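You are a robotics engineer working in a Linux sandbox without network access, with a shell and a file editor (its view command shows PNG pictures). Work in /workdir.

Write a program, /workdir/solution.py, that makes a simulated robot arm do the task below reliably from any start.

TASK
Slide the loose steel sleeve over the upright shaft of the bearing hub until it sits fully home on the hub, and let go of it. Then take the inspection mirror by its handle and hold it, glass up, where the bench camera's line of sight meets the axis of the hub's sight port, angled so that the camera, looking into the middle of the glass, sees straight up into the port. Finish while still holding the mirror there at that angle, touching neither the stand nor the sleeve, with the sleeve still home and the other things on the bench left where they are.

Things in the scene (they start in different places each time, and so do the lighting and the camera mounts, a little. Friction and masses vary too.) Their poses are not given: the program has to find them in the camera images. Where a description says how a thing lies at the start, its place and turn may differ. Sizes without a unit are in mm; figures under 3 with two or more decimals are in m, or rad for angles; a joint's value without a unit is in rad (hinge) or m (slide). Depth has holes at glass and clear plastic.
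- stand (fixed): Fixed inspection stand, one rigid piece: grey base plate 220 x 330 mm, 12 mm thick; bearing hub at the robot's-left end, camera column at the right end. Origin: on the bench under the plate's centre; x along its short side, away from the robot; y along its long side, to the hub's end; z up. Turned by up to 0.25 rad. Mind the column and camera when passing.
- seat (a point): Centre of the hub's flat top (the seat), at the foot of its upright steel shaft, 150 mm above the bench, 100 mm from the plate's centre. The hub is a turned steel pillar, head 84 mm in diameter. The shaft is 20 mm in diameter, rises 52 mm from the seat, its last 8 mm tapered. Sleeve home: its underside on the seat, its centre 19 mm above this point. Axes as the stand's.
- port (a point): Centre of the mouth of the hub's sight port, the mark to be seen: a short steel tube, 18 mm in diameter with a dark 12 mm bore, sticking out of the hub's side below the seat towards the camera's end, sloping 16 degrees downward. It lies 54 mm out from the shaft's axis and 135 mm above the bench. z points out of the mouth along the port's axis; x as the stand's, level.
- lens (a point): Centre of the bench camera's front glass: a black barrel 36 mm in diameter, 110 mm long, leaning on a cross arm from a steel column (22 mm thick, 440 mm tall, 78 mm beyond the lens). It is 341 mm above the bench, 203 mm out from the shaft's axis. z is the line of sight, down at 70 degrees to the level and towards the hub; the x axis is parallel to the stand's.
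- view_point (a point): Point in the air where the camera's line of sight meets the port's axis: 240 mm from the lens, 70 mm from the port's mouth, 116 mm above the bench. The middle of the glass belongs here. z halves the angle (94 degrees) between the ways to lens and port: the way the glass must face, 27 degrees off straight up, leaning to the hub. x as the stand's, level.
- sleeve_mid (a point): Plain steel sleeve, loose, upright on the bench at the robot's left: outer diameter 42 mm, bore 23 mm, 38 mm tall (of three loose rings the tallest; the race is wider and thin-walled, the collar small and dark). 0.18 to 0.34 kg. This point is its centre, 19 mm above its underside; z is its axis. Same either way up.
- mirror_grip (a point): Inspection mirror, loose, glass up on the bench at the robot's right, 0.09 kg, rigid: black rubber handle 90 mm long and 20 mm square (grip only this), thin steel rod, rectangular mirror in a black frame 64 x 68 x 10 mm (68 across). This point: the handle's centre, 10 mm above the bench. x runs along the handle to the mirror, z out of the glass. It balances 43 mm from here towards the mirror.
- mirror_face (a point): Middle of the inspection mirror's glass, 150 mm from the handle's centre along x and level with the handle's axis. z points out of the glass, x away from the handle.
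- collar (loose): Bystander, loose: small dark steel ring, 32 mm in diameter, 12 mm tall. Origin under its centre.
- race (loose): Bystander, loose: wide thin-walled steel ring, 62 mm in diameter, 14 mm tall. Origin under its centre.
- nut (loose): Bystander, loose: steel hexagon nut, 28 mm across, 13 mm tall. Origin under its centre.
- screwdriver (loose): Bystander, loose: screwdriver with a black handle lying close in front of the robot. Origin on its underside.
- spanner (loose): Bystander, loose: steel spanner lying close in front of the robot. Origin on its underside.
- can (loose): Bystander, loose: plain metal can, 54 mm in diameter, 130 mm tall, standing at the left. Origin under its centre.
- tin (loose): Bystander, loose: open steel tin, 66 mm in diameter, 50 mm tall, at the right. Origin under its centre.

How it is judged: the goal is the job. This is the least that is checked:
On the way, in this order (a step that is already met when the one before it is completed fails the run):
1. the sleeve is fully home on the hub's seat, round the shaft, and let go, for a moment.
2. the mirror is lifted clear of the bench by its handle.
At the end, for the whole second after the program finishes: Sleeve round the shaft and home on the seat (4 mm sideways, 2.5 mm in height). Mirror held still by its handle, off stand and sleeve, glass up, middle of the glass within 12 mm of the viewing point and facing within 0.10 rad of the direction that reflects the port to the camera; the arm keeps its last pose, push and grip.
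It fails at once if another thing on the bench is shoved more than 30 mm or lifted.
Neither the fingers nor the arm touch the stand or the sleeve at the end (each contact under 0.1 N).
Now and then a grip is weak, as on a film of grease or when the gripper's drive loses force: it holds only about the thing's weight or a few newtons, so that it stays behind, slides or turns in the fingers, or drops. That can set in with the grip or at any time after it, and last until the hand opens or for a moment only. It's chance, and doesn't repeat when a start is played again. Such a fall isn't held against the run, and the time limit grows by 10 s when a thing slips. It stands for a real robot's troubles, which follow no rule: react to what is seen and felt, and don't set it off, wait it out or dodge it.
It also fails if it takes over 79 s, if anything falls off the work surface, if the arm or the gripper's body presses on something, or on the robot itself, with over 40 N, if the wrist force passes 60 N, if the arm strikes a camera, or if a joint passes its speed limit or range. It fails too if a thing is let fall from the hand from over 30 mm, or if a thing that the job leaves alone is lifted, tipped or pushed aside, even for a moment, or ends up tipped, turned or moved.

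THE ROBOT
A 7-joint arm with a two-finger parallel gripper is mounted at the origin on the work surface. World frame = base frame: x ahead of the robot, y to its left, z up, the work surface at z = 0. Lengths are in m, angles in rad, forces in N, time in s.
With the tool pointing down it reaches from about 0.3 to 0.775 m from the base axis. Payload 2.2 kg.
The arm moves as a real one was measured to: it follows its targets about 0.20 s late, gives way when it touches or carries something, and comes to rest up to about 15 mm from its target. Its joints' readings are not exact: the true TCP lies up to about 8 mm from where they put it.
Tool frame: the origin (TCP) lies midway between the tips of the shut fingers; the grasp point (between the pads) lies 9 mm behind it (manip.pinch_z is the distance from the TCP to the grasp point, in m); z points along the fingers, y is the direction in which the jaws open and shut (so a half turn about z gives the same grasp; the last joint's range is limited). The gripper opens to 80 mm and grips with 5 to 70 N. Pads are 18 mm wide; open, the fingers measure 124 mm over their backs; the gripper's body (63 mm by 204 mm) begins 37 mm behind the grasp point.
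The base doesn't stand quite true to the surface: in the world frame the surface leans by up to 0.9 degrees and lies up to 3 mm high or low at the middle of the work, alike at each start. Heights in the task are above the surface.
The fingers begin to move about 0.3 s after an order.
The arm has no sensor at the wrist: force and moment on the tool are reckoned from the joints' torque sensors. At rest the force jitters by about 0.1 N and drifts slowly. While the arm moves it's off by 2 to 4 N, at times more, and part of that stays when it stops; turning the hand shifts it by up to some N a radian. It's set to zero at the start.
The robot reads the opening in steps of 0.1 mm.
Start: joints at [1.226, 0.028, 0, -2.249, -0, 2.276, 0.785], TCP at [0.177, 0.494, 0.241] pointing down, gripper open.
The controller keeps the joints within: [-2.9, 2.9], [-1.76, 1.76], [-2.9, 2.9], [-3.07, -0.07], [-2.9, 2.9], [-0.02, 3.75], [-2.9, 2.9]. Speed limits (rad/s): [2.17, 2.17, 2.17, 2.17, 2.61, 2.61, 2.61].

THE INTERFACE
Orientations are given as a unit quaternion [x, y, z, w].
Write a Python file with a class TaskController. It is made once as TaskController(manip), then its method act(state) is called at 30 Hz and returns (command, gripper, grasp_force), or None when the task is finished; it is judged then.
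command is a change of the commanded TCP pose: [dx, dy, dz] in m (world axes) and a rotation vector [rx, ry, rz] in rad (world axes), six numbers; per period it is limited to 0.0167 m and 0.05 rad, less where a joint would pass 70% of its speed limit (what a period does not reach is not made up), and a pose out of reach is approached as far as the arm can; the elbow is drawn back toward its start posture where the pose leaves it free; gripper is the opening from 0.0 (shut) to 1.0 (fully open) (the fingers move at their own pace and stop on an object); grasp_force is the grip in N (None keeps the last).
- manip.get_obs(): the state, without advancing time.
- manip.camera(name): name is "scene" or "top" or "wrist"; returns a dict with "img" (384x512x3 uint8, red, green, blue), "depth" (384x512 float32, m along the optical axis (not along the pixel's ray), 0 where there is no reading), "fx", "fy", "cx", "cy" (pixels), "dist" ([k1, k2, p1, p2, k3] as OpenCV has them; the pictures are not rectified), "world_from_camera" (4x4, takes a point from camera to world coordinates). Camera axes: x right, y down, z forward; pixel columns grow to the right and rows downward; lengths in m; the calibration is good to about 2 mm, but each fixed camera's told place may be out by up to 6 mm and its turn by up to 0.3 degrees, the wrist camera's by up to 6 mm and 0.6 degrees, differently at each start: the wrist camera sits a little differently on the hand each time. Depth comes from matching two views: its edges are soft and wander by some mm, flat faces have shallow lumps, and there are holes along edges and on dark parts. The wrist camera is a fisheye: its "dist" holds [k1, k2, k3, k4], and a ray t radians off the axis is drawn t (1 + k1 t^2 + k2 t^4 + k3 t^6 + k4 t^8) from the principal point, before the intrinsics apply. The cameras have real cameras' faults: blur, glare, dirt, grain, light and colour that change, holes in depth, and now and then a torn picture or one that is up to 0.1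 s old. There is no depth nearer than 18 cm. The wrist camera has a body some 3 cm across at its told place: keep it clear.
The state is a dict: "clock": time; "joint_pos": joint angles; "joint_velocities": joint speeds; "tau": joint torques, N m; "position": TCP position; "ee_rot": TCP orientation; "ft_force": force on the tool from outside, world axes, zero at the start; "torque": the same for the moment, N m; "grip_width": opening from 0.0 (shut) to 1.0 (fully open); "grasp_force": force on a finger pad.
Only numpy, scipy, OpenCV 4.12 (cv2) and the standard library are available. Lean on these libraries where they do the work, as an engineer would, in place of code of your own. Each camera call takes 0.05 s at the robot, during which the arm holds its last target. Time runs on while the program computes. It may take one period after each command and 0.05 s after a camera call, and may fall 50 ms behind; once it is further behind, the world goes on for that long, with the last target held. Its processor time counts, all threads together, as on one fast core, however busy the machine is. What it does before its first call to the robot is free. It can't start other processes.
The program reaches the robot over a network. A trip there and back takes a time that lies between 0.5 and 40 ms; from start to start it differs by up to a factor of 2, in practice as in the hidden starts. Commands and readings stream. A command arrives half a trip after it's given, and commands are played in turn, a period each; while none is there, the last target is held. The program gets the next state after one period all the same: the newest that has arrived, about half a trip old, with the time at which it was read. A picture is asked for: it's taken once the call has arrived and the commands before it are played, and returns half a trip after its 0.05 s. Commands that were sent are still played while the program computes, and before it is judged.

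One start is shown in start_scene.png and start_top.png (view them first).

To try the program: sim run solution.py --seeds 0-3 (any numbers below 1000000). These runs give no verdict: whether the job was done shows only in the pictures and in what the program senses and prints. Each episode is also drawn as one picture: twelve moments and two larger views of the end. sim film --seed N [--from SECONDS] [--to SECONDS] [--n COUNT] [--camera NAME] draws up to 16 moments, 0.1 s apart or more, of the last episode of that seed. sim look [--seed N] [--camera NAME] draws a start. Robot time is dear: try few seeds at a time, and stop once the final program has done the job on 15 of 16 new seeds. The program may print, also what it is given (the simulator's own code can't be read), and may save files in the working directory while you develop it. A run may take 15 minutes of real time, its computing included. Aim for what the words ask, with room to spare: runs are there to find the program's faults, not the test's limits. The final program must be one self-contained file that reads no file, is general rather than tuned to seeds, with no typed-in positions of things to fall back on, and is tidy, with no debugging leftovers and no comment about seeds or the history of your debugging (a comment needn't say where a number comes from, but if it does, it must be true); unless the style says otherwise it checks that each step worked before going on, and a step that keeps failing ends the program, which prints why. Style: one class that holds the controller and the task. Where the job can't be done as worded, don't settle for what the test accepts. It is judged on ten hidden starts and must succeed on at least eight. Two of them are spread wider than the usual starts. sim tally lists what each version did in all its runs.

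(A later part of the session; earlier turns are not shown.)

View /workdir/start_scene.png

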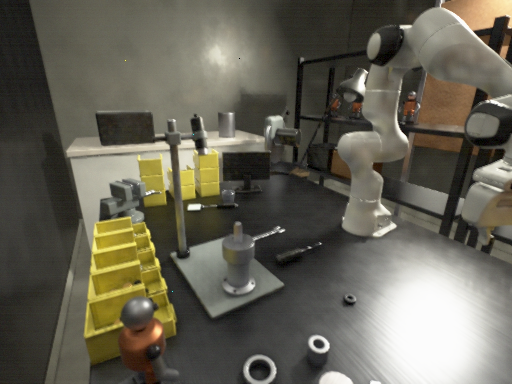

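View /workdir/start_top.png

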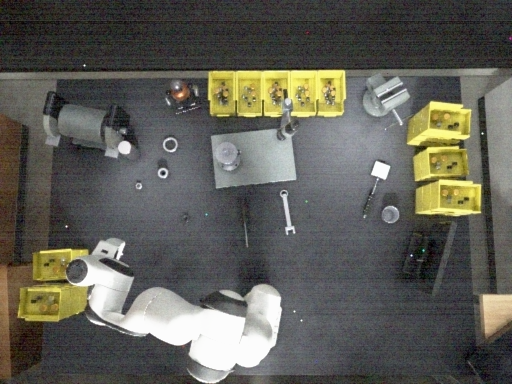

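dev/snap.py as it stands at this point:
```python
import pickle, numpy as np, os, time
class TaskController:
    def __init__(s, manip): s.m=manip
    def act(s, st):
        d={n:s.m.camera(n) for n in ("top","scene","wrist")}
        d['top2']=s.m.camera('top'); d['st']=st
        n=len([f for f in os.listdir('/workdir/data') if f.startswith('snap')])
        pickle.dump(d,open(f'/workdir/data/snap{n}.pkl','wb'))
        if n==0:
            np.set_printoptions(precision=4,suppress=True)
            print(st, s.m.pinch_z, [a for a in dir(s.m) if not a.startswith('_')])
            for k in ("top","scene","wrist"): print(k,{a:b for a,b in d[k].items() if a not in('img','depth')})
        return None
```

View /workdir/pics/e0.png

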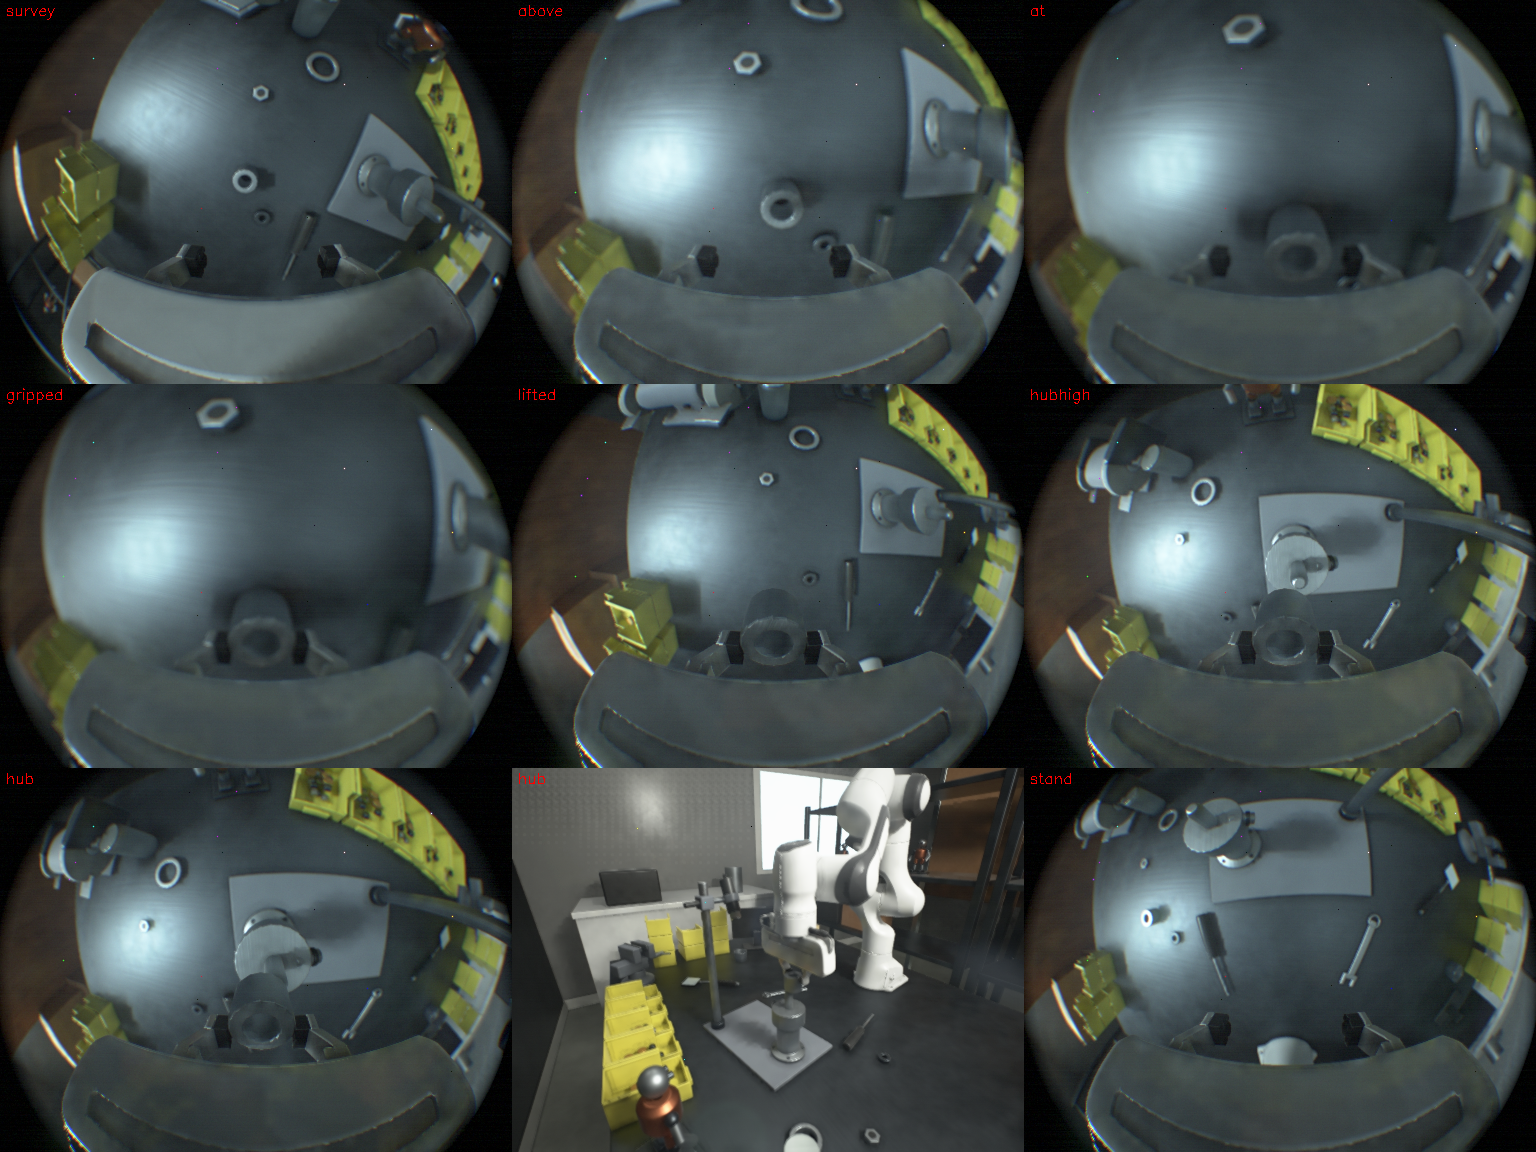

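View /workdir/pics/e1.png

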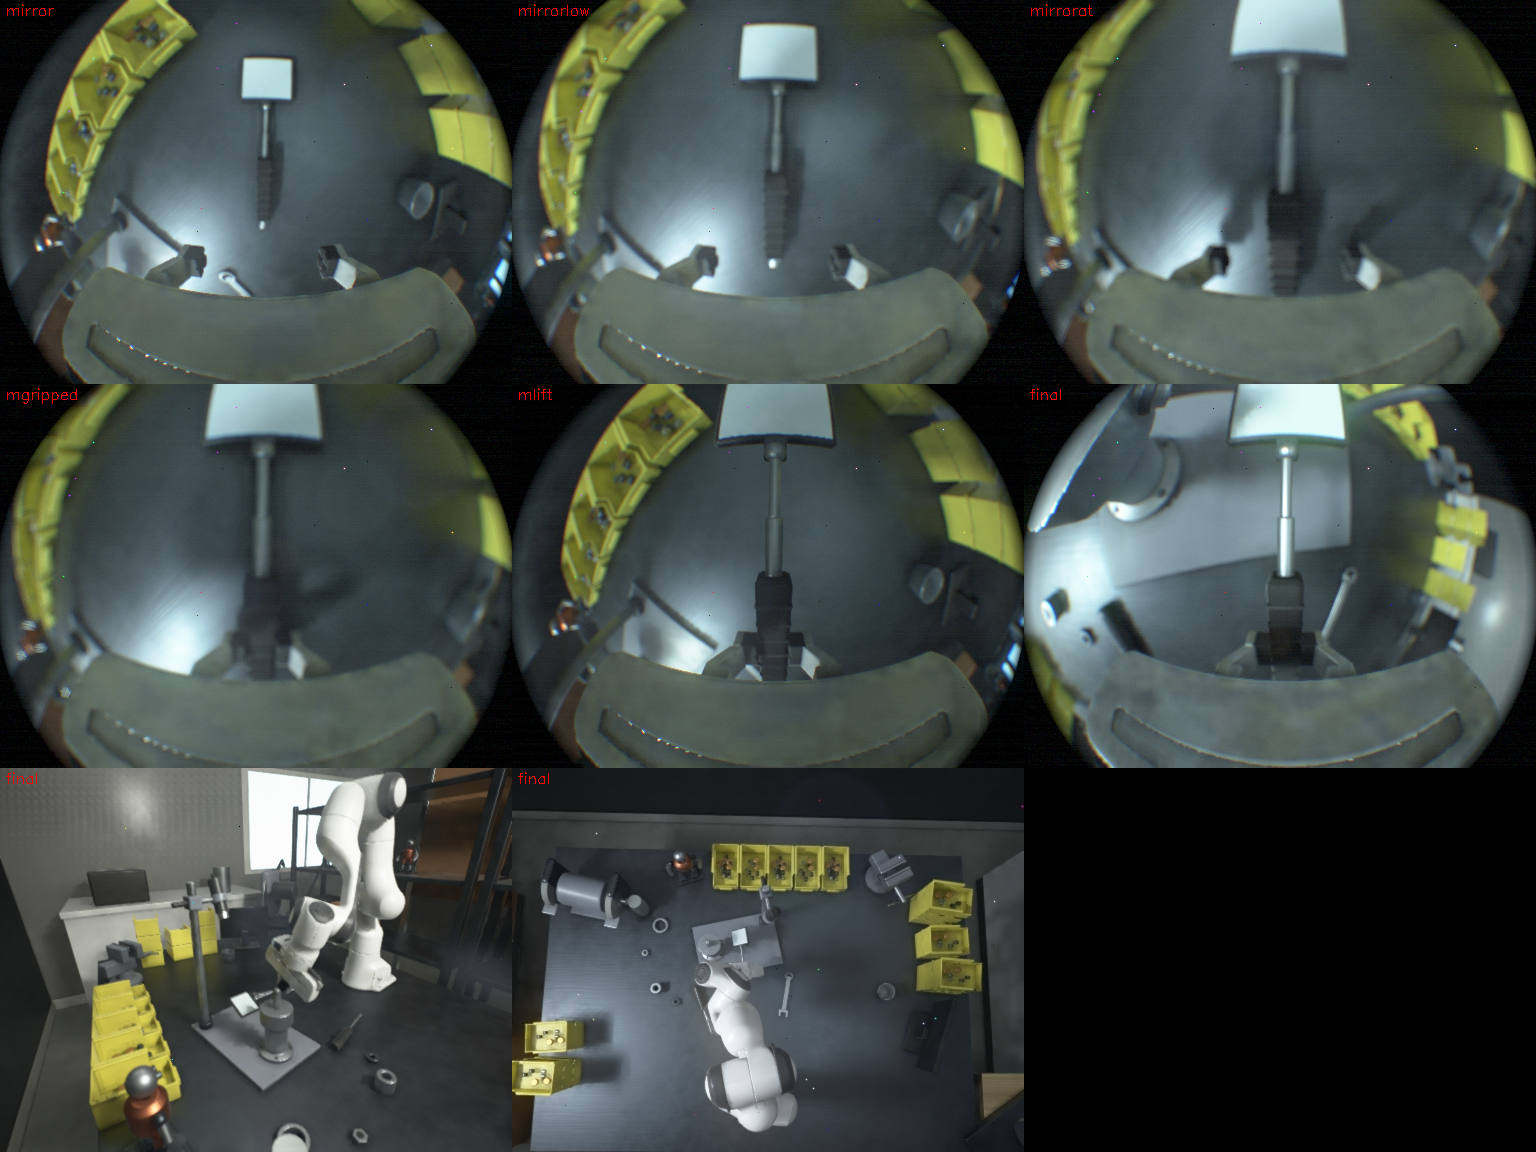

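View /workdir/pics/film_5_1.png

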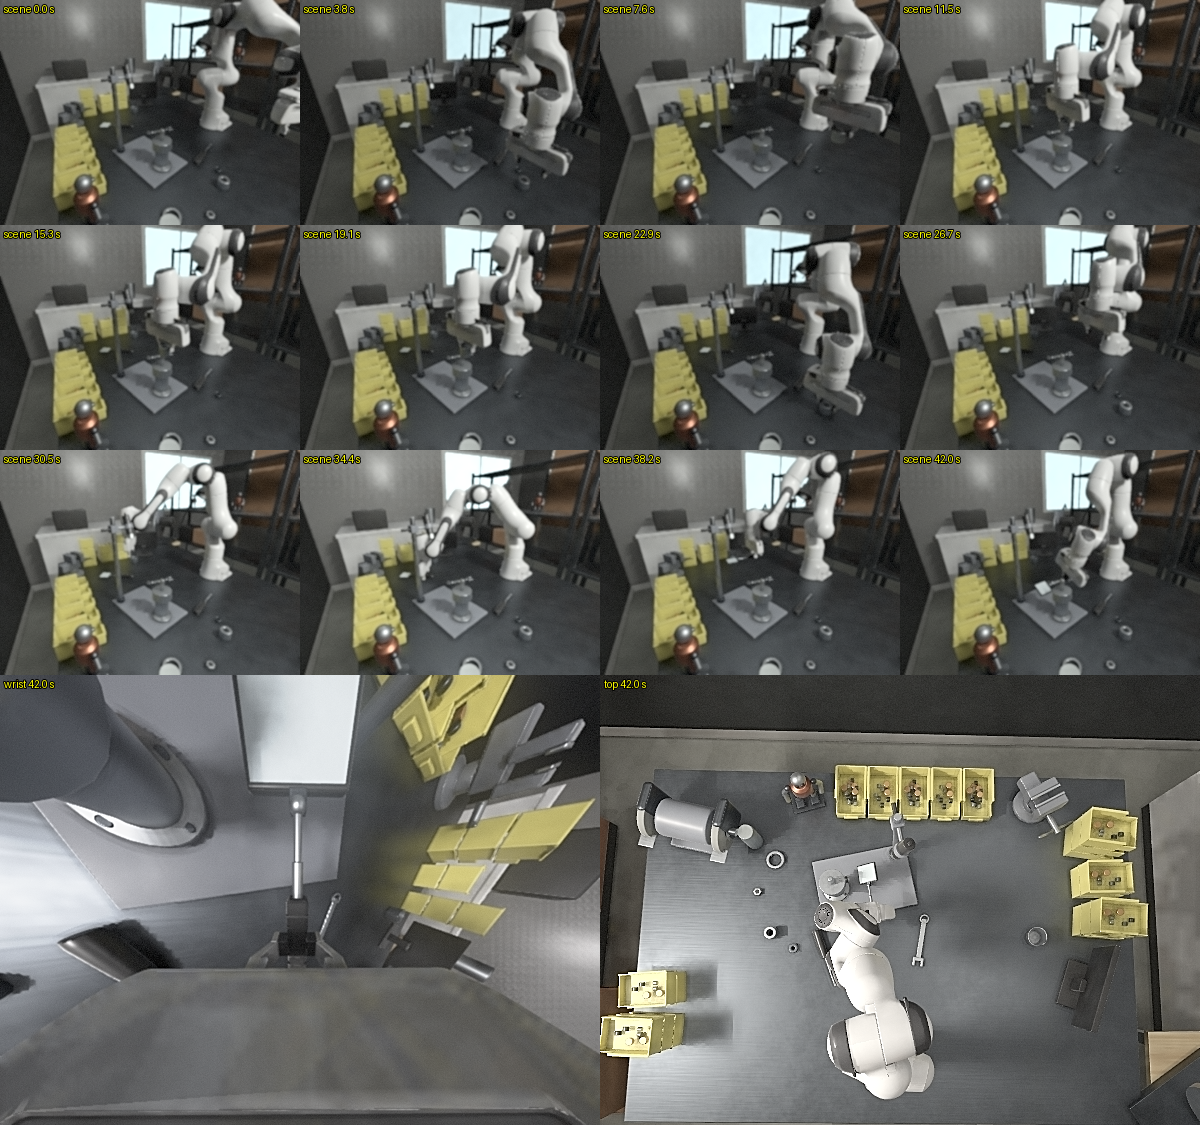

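```bash
cd /workdir; sim run dev/snap.py --seeds 4-19 | tail -1; cat > dev/v4.py <<'E'
import pickle,numpy as np,cv2
log,pics=pickle.load(open('data/explore.pkl','rb'))
P={(p['tag'],p['cam']):p for p in pics}
def z(t,u,v,h=64):
    im=P[t,'wrist']['img'][max(v-h,0):max(v-h,0)+2*h,u-h:u+h,::-1]
    return cv2.resize(cv2.normalize(im,None,0,255,cv2.NORM_MINMAX),(512,512),interpolation=cv2.INTER_CUBIC)
a=np.hstack([z('hubhigh',265,215),z('hub',262,220),z('lifted',262,240)])
b=np.hstack([z('stand',200,64),z('mirror',265,140,100),z('above',270,205,40)])
cv2.imwrite('pics/a.png',np.vstack([a,b]))
v=np.array([l['joint_velocities'] for l in log]);print(np.abs(v).max(0),[log[i]['clock'] for i in np.abs(v).argmax(0)])
print(log[-1]['joint_pos'])
rows=[]
for i in range(20):
    d=pickle.load(open(f'data/snap{i}.pkl','rb'));c=d['top']
    xs=np.arange(0.85,0.15,-0.0035);ys=np.arange(0.7,-0.7,-0.0035)
    X,Y=np.meshgrid(xs,ys,indexing='ij');Q=np.stack([X,Y,0*X+.01],-1)
    T=c['world_from_camera'];p=(Q-T[:3,3])@T[:3,:3]
    rows.append(cv2.remap(c['img'],(p[...,0]/p[...,2]*c['fx']+c['cx']).astype('f4'),(p[...,1]/p[...,2]*c['fy']+c['cy']).astype('f4'),cv2.INTER_CUBIC)[...,::-1].copy())
cv2.imwrite('pics/b.png',np.vstack([np.hstack(rows[k:k+4]) for k in range(0,20,4)]))
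rows=[cv2.resize(pickle.load(open(f'data/snap{i}.pkl','rb'))['wrist']['img'][220:310,135:390,::-1],None,fx=2,fy=2,interpolation=cv2.INTER_CUBIC) for i in range(18)]
for r in rows:
    r[::8,:][:,[130,390]]=(0,0,255); r[[50,115]]=r[[50,115]]//2+np.array([0,0,127],'u1')
cv2.imwrite('pics/c.png',np.vstack([np.hstack(rows[k:k+3]) for k in range(0,18,3)]))
E
python3 dev/v4.py
```

View /workdir/pics/a.png

View /workdir/pics/b.png

View /workdir/pics/c.png

```text
16 run
[0.58645809 1.02544067 1.19450579 0.99458207 1.09895296 0.71686366
 1.79140758] [28.9167, 30.2833, 38.9583, 37.8583, 39.025, 7.1833, 38.9583]
[-0.27117337  0.09241374  0.49558042 -2.59304427 -0.858455    2.46454253
  1.53600255]
```

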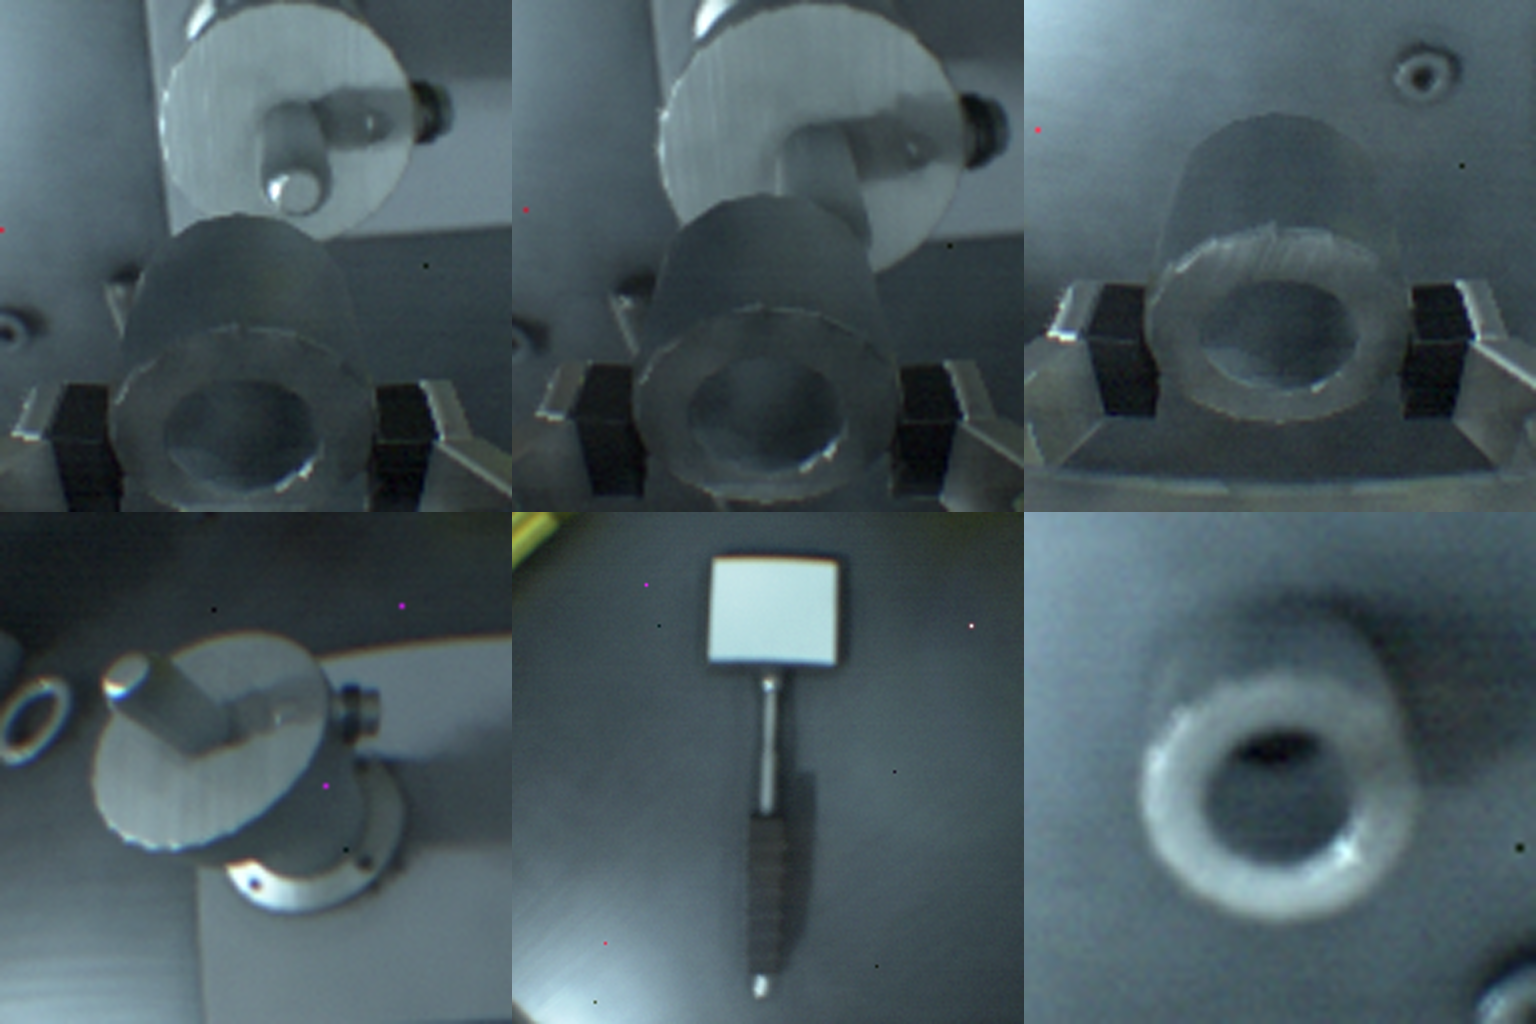

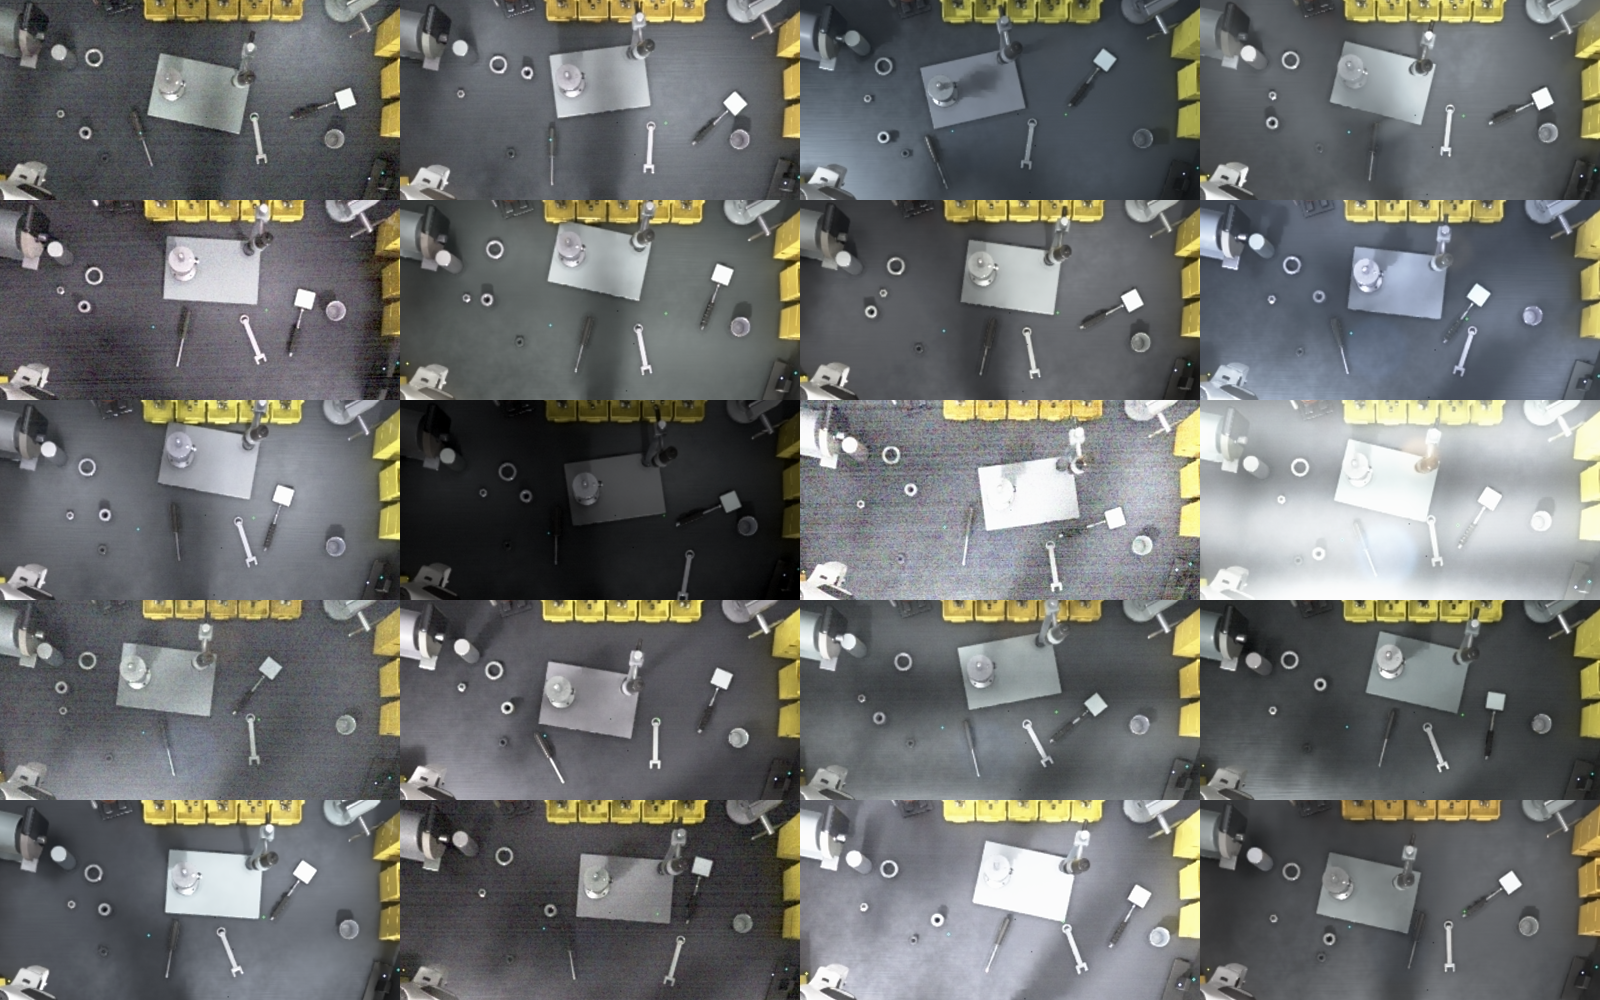

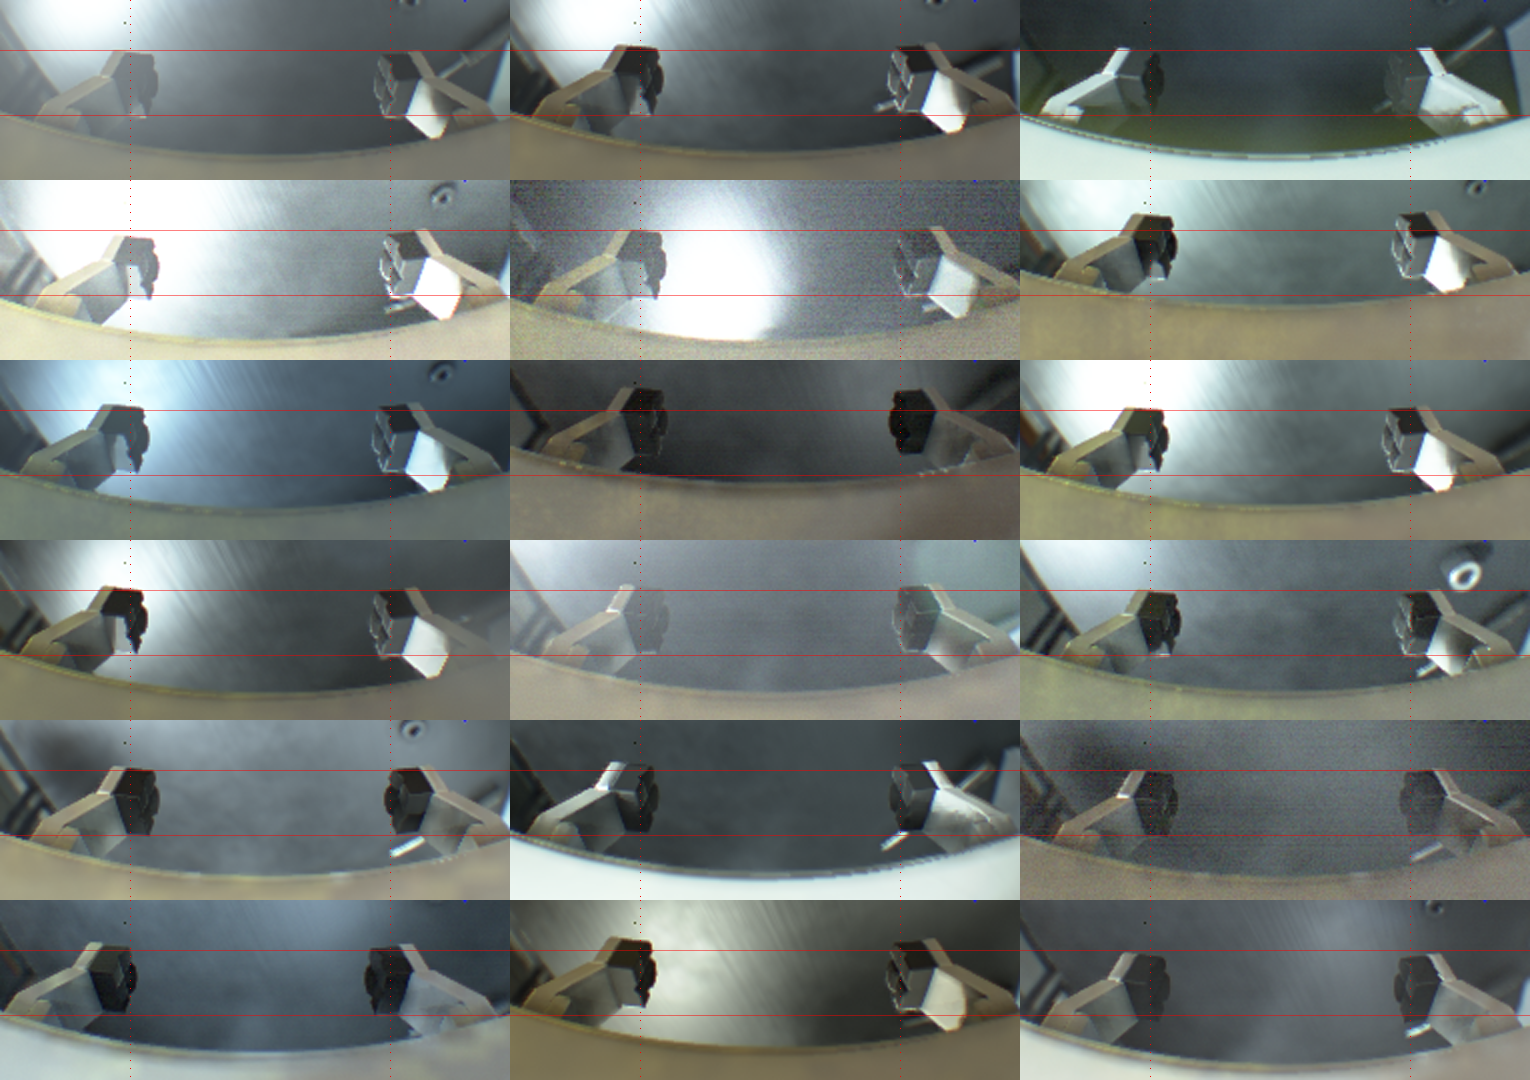

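```bash
cd /workdir; cat > dev/v5.py <<'E'
import pickle,numpy as np,cv2,time
from scipy.spatial.transform import Rotation as R
np.set_printoptions(precision=3,suppress=True,linewidth=200)
log,pics=pickle.load(open('data/explore.pkl','rb'))
DH=[(0,.333,0),(0,0,-1),(0,.316,1),(.0825,0,1),(-.0825,.384,-1),(0,0,1),(.088,0,1)]
def fk(q):
    T=np.eye(4);o=[]
    for (a,d,s),t in zip(DH,q):
        c=1-abs(s);ct,st=np.cos(t),np.sin(t)
        T=T@np.array([[ct,-st,0,a],[st*c,ct*c,-s,-s*d],[st*s,ct*s,c,c*d],[0,0,0,1]]);o.append(T)
    return o
for l in log[::45]:
    F=fk(l['joint_pos']);T=np.eye(4);T[:3,:3]=R.from_quat(l['ee_rot']).as_matrix();T[:3,3]=l['position']
    E=np.linalg.inv(F[6])@T
    J=np.array([np.r_[np.cross(f[:3,2],T[:3,3]-f[:3,3]),f[:3,2]] for f in F]).T
    n=np.linalg.svd(J)[2][-1];n*=np.sign(n[0])
    print('%.1f'%l['clock'],l['joint_pos'],E[:3,3]*1e3,R.from_matrix(E[:3,:3]).as_rotvec(),F[4][:3,1],n@(log[0]['joint_pos']-l['joint_pos']),n@l['joint_velocities'])
def cloud(c,fish):
    v,u=np.mgrid[:384,:512];K=np.array([[c['fx'],0,c['cx']],[0,c['fy'],c['cy']],[0,0,1]])
    uv=np.stack([u,v],-1).reshape(-1,1,2).astype('f4')
    n=(cv2.fisheye.undistortPoints(uv,K,c['dist']) if fish else cv2.undistortPoints(uv,K,c['dist'])).reshape(-1,2)
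    z=c['depth'].ravel();P=np.c_[n*z[:,None],z][(z>0)&(np.abs(n).max(1)<4)]
    return P@c['world_from_camera'][:3,:3].T+c['world_from_camera'][:3,3]
def hm(c,fish,y0=.65):
    P=cloud(c,fish);g=.004
    P=P[(P[:,0]>.2)&(P[:,0]<.8)&(P[:,1]<y0)&(P[:,1]>y0-.6)]
    m=np.abs(P[:,2])<.03
    for t in (.01,.006,.004):
        A=np.c_[P[:,:2],np.ones(len(P))];k=np.linalg.lstsq(A[m],P[m,2],rcond=None)[0];h=P[:,2]-A@k;m=np.abs(h)<t
    H=np.full((150,150),-1.);np.maximum.at(H,(((.8-P[:,0])/g).astype(int),((y0-P[:,1])/g).astype(int)),h)
    im=cv2.applyColorMap(np.clip((H+.005)/.06*255,0,255).astype('u1'),cv2.COLORMAP_TURBO);im[H<-.5]=0
    return cv2.resize(im,(256,256),interpolation=cv2.INTER_NEAREST)
ims=[]
for i in (0,1,4,7,9,10,11,17):
    d=pickle.load(open(f'data/snap{i}.pkl','rb'));ims+=[hm(d[n],n=='wrist') for n in('top','scene','wrist')]
P={(p['tag'],p['cam']):p for p in pics}
ims+=[hm(P[t,'wrist'],1) for t in('survey','above','lifted','hubhigh')]+[hm(P['mirror','wrist'],1,-.05),hm(P['start','top'],0,-.05)]
cv2.imwrite('pics/a.png',np.vstack([np.hstack(ims[k:k+6]) for k in range(0,30,6)]))
E
python3 dev/v5.py
```

View /workdir/pics/a.png

```text
0.0 [ 1.226  0.028  0.    -2.249  0.     2.276  0.785] [ -0.   -0.  219.2] [ 0.    -0.    -0.785] [-0.941  0.338  0.   ] 0.0 -0.002889916890009021
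1.7 [ 0.942  0.12  -0.191 -2.193  0.015  2.302  0.905] [ -0.   -0.  219.2] [ 0.    -0.    -0.785] [-0.676  0.737 -0.012] 0.06877811233282101 -0.009452765096990966
3.2 [ 0.947  0.369 -0.107 -2.224  0.051  2.57   1.361] [ -0.   -0.  219.2] [ 0.    -0.    -0.785] [-0.719  0.694 -0.012] 0.24685468082022852 -0.01694714515762303
4.8 [ 0.9    0.529 -0.059 -2.196  0.051  2.712  1.371] [ -0.   -0.  219.2] [ 0.    -0.    -0.785] [-0.719  0.695 -0.009] 0.349784854105962 -0.01809324646657313
6.4 [ 0.879  0.529 -0.041 -2.195  0.051  2.712  1.375] [ -0.   -0.  219.2] [ 0.    -0.    -0.785] [-0.715  0.699  0.   ] 0.37346279659808945 -0.010990709881521052
7.9 [ 0.872  0.06  -0.037 -2.122  0.021  2.184  1.398] [ -0.   -0.  219.2] [ 0.    -0.    -0.785] [-0.733  0.68   0.015] 0.24318052141589233 -0.0037268250633455497
9.5 [ 0.664  0.051 -0.16  -2.139  0.013  2.181  1.106] [ -0.   -0.  219.2] [ 0.    -0.    -0.785] [-0.477  0.879  0.002] 0.2904073184804822 -0.07395270655000402
11.0 [ 0.508  0.076 -0.149 -2.125  0.013  2.188  0.95 ] [ -0.   -0.  219.2] [ 0.    -0.    -0.785] [-0.345  0.939 -0.001] 0.40301929068645564 -0.07271584558710592
12.7 [ 0.449  0.128 -0.091 -2.139  0.013  2.244  0.95 ] [ -0.   -0.  219.2] [ 0.    -0.    -0.785] [-0.344  0.939 -0.002] 0.4854001889509807 -0.039949804392208216
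14.2 [ 0.413  0.128 -0.058 -2.135  0.013  2.245  0.95 ] [ -0.   -0.  219.2] [ 0.    -0.    -0.785] [-0.34   0.94   0.002] 0.5332119497006926 -0.022128521000992312
15.7 [ 0.401  0.134 -0.036 -2.128  0.013  2.245  0.95 ] [ -0.   -0.  219.2] [ 0.    -0.    -0.785] [-0.349  0.937  0.005] 0.5577206919783321 -0.012681194109762942
17.2 [ 0.394  0.136 -0.025 -2.125  0.013  2.245  0.95 ] [ -0.   -0.  219.2] [ 0.    -0.    -0.785] [-0.354  0.935  0.006] 0.5698416826839715 -0.0034366719580195934
18.7 [ 0.391  0.136 -0.019 -2.125  0.013  2.245  0.95 ] [ -0.   -0.  219.2] [ 0.    -0.    -0.785] [-0.356  0.934  0.007] 0.5759819192518825 -0.0024741575545322524
20.2 [ 0.389  0.132 -0.017 -2.125  0.013  2.245  0.95 ] [ -0.   -0.  219.2] [ 0.    -0.    -0.785] [-0.356  0.934  0.007] 0.5795750623035313 -0.002950972118257849
21.7 [ 0.661  0.067  0.179 -2.132  0.005  2.192  1.411] [ -0.   -0.  219.2] [ 0.    -0.    -0.785] [-0.742  0.67   0.016] 0.5490206454958395 0.022775397101523535
23.2 [ 0.75   0.524  0.077 -2.202 -0.068  2.705  1.457] [ -0.   -0.  219.2] [ 0.    -0.    -0.785] [-0.77   0.638  0.011] 0.6026355550664283 0.02251503256573394
24.7 [ 0.777  0.521  0.052 -2.193 -0.065  2.705  1.457] [ -0.   -0.  219.2] [ 0.    -0.    -0.785] [-0.771  0.637 -0.001] 0.5707802691805444 0.014087099959741856
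26.2 [ 0.779  0.014  0.01  -2.181 -0.025  2.18   1.399] [ -0.   -0.  219.2] [ 0.    -0.    -0.785] [-0.72   0.693 -0.021] 0.3282955715542047 0.05009698829013163
27.7 [ 0.409 -0.483 -0.244 -2.705 -0.136  2.207  0.878] [ -0.   -0.  219.2] [ 0.    -0.    -0.785] [-0.271  0.962  0.005] 0.2436518319640888 -0.08346686416900345
29.2 [-0.024 -0.476 -0.31  -2.693 -0.161  2.224  0.821] [ -0.   -0.  219.2] [ 0.    -0.    -0.785] [0.201 0.979 0.013] 0.46826017789780083 -0.1996989897983243
30.7 [-0.266  0.37  -0.235 -2.063  0.109  2.415  0.811] [ -0.   -0.  219.2] [ 0.    -0.    -0.785] [ 0.538  0.843 -0.012] 0.733793688405159 -0.12333328175182375
32.3 [-0.38   0.573 -0.114 -2.005  0.11   2.554  0.825] [ -0.   -0.  219.2] [ 0.    -0.    -0.785] [ 0.539  0.842 -0.002] 0.7574824035367662 -0.04279982530385236
33.9 [-0.432  0.681 -0.06  -1.969  0.086  2.636  0.842] [ -0.   -0.  219.2] [ 0.    -0.    -0.785] [0.527 0.85  0.003] 0.7514290418486114 -0.038603427297796575
35.4 [-0.455  0.681 -0.038 -1.967  0.059  2.636  0.861] [ -0.   -0.  219.2] [ 0.    -0.    -0.785] [0.511 0.86  0.004] 0.7995773889895551 -0.02189771367003977
37.0 [-0.464  0.408 -0.034 -1.987  0.034  2.395  0.877] [ -0.   -0.  219.2] [ 0.    -0.    -0.785] [0.496 0.868 0.01 ] 1.0291488282723629 -0.012564878444948515
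38.5 [-0.454 -0.259  0.045 -2.812  0.008  2.535  0.381] [ -0.   -0.  219.2] [ 0.     0.    -0.785] [ 0.405  0.914 -0.007] 1.1728648321056852 -0.09373528201962163
40.0 [-0.379  0.08   0.598 -2.601 -0.858  2.465  1.533] [ -0.   -0.  219.2] [ 0.    -0.    -0.785] [-0.802  0.508 -0.316] 1.6462728968003806 0.332787892033787
```

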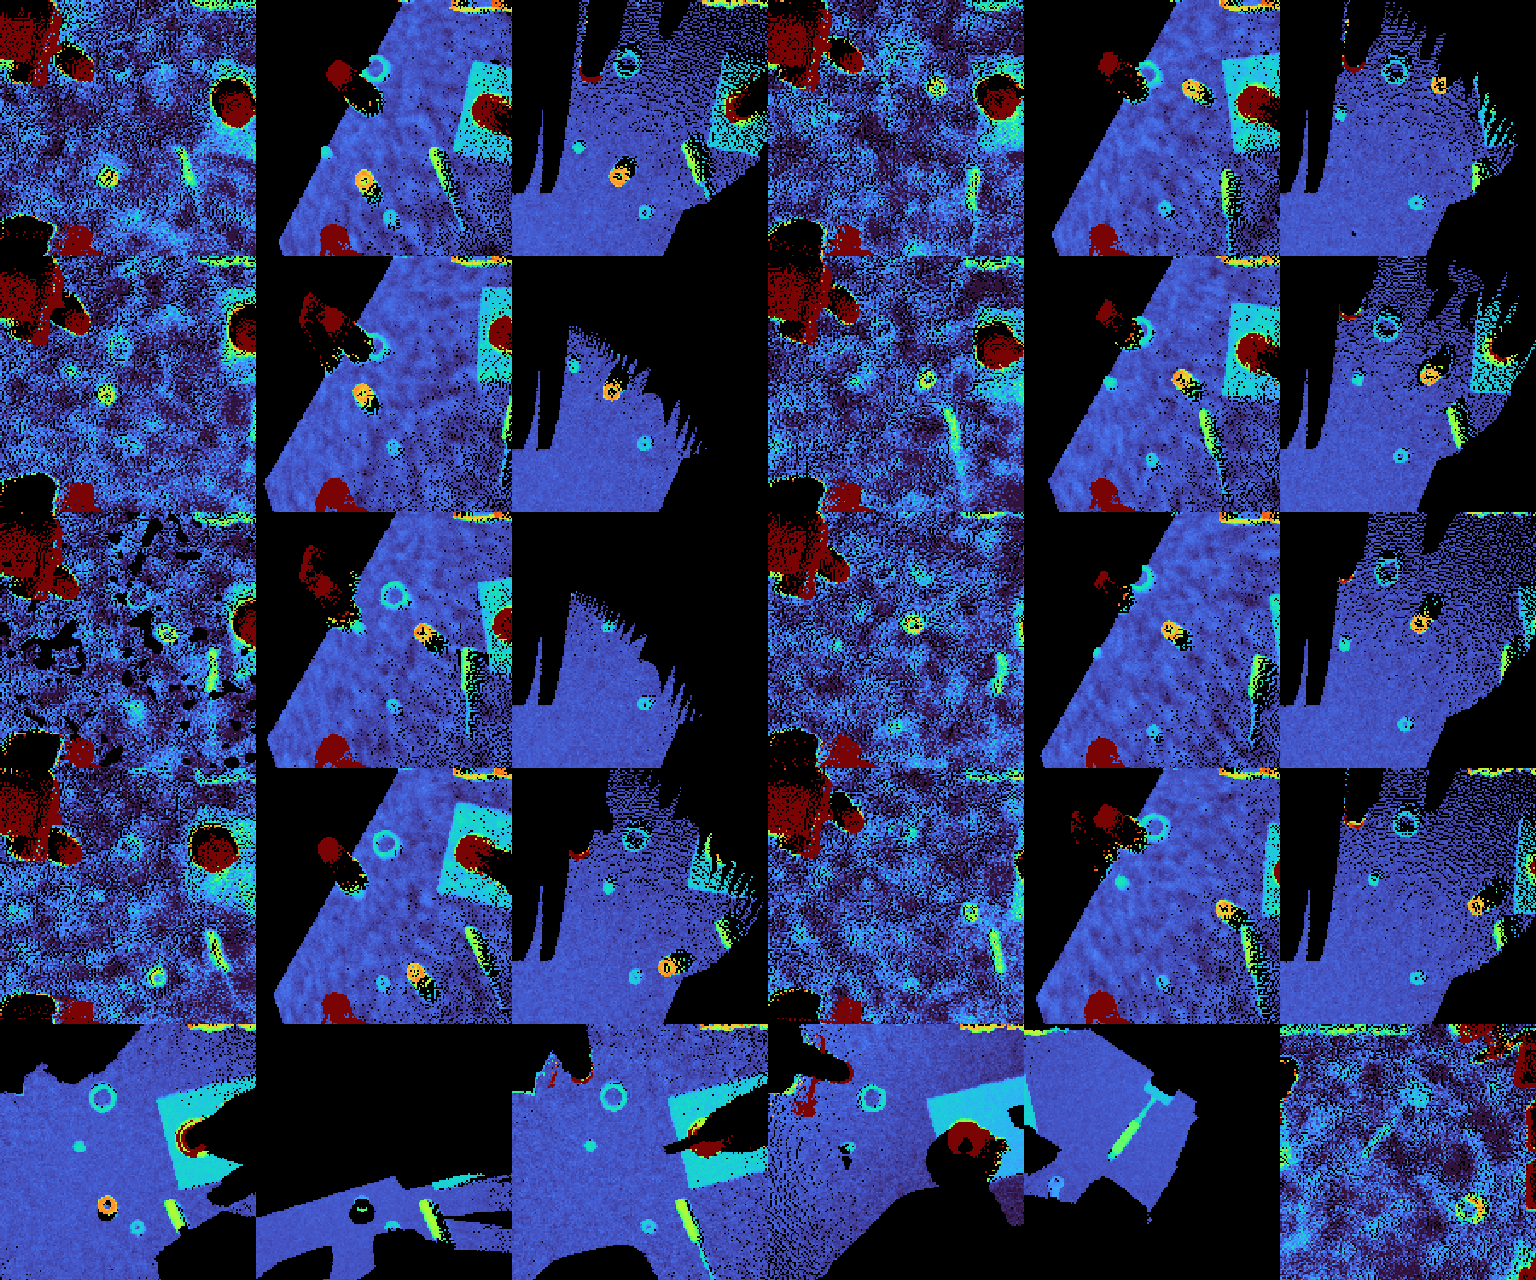

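```bash
cd /workdir; cat > dev/v6.py <<'E'
import pickle,numpy as np,cv2
log,pics=pickle.load(open('data/explore.pkl','rb'))
P={(p['tag'],p['cam']):p for p in pics}
def ortho(c,o,yaw,z,hx,hy,g):
    X,Y=np.meshgrid(np.arange(hx,-hx,-g),np.arange(hy,-hy,-g),indexing='ij')
    Q=np.stack([o[0]+X*np.cos(yaw)-Y*np.sin(yaw),o[1]+X*np.sin(yaw)+Y*np.cos(yaw),0*X+z],-1)
    T=c['world_from_camera'];p=(Q-T[:3,3])@T[:3,:3];K=np.array([[c['fx'],0,c['cx']],[0,c['fy'],c['cy']],[0,0,1]])
    uv=cv2.fisheye.distortPoints((p[...,:2]/p[...,2:]).reshape(-1,1,2),K,c['dist']).reshape(*X.shape,2).astype('f4')
    im=cv2.remap(c['img'],uv,None,cv2.INTER_CUBIC)[...,::-1].copy()
    im=cv2.normalize(im,None,0,400,cv2.NORM_MINMAX)
    for k in range(-20,21):
        a=int((hx-k*.01)/g);cv2.line(im,(0,a),(6,a),(0,0,255));cv2.putText(im,str(k),(8,a+3),0,.35,(0,0,255))
        a=int((hy-k*.01)/g);cv2.line(im,(a,0),(a,6),(0,0,255));cv2.putText(im,str(k),(a-5,16),0,.3,(0,0,255))
    return im
def plane(c):
    v,u=np.mgrid[:384,:512];K=np.array([[c['fx'],0,c['cx']],[0,c['fy'],c['cy']],[0,0,1]])
    n=cv2.fisheye.undistortPoints(np.stack([u,v],-1).reshape(-1,1,2).astype('f4'),K,c['dist']).reshape(-1,2)
    z=c['depth'].ravel();Q=np.c_[n*z[:,None],z][(z>0)&(np.abs(n).max(1)<2)];T=c['world_from_camera'];Q=Q@T[:3,:3].T+T[:3,3]
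    m=np.abs(Q[:,2])<.02
    for t in (.006,.003,.002,.002):
        A=np.c_[Q[:,:2]-T[:2,3],np.ones(len(Q))];k=np.linalg.lstsq(A[m],Q[m,2],rcond=None)[0];h=Q[:,2]-A@k;m=np.abs(h)<t
    return k,m.sum()
for t in ('start','survey','above','lifted','hubhigh','hub','stand','mirror','mlift','final'): print(t,P[t,'wrist']['world_from_camera'][:3,3].round(3),plane(P[t,'wrist']))
a=ortho(P['mirror','wrist'],(.575,-.318),-.62,.008,.15,.06,.0003)
b=ortho(P['mirrorlow','wrist'],(.575,-.318),-.62,.008,.15,.06,.0003)
c=ortho(P['hubhigh','wrist'],(.545,.098),.2,.012,.2,.2,.0004)
cv2.imwrite('pics/a.png',np.hstack([a[:1000],b[:1000],c[:1000]]))
E
python3 dev/v6.py
```

View /workdir/pics/a.png

```text
start [0.203 0.565 0.333] (array([0.01407779, 0.01915274, 0.00488614]), np.int64(46447))
survey [0.458 0.419 0.31 ] (array([0.01869322, 0.01357196, 0.00508512]), np.int64(56835))
above [0.442 0.424 0.187] (array([0.01680201, 0.01782761, 0.00506107]), np.int64(25952))
lifted [0.443 0.425 0.363] (array([0.02001924, 0.0161377 , 0.00519593]), np.int64(50108))
hubhigh [0.589 0.209 0.364] (array([0.02191102, 0.00612583, 0.0045312 ]), np.int64(35490))
hub [0.593 0.21  0.323] (array([0.02125671, 0.00697116, 0.0046185 ]), np.int64(40475))
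stand [0.436 0.076 0.349] (array([0.0201783 , 0.0038615 , 0.00257877]), np.int64(47979))
mirror [ 0.594 -0.331  0.229] (array([ 0.01578508, -0.00692083,  0.00207199]), np.int64(37351))
mlift [ 0.599 -0.333  0.238] (array([ 0.0163224 , -0.00670355,  0.00221755]), np.int64(23130))
final [0.481 0.106 0.194] (array([0.0062527 , 0.01295742, 0.00010394]), np.int64(21866))
```

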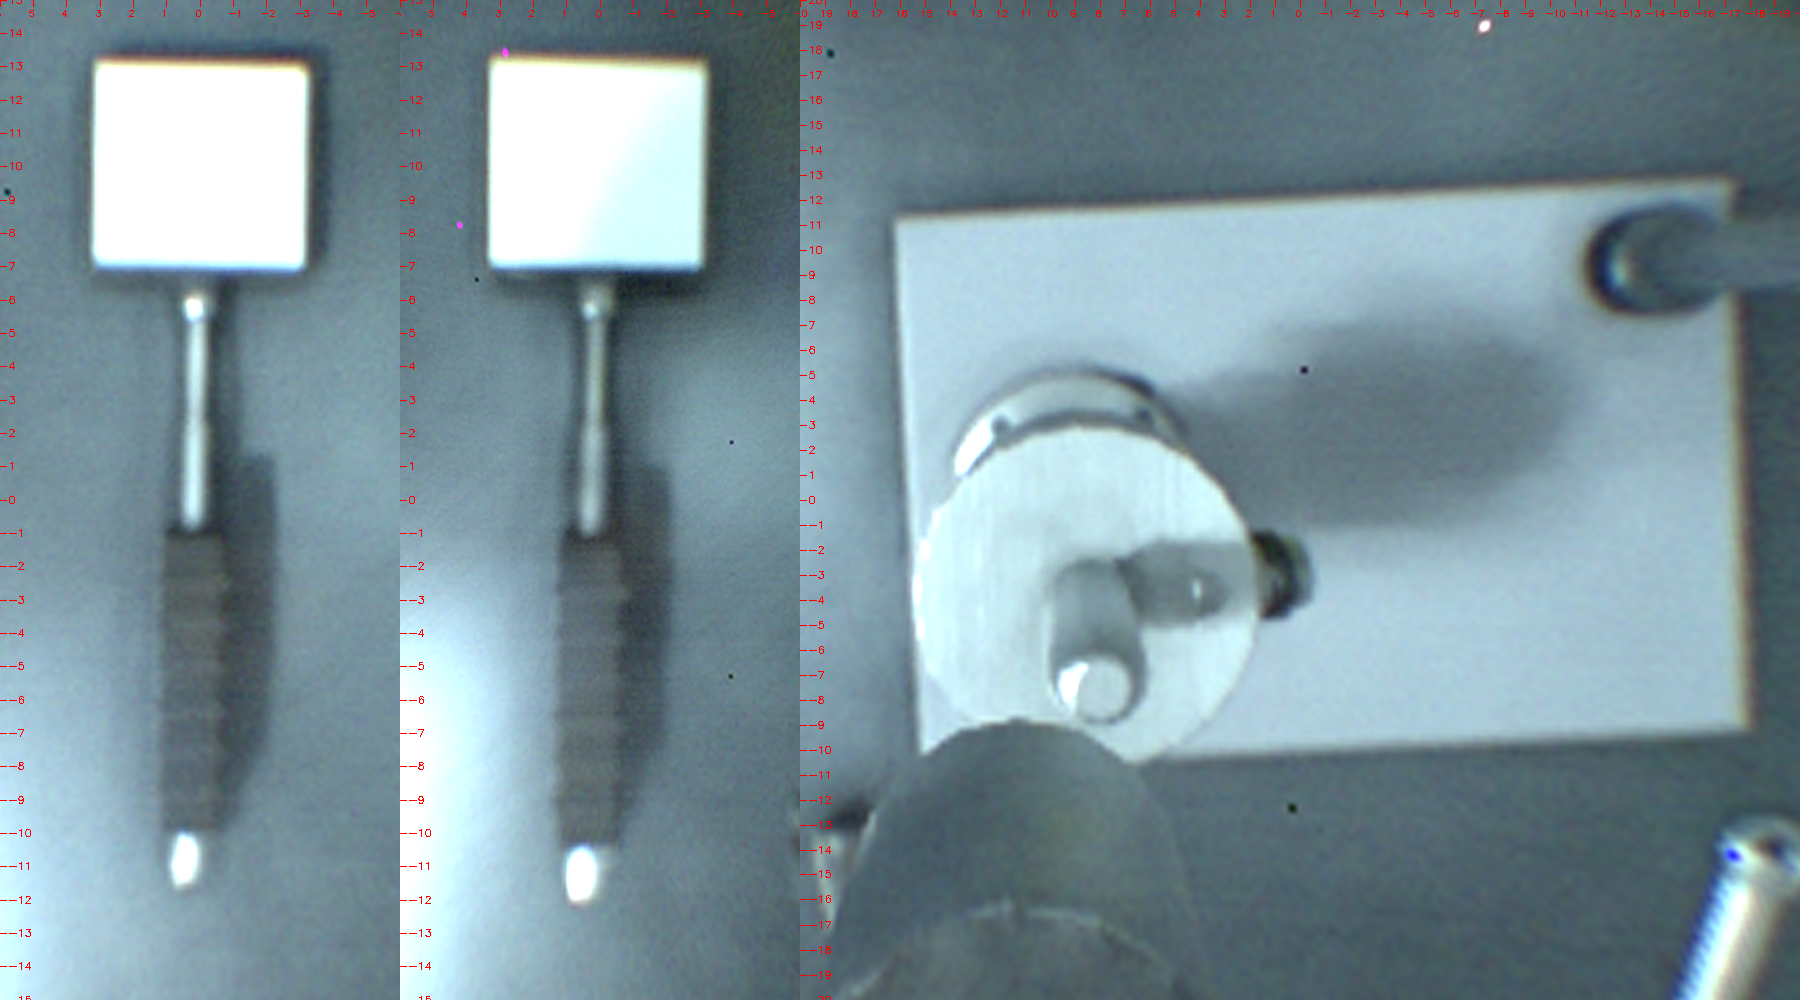

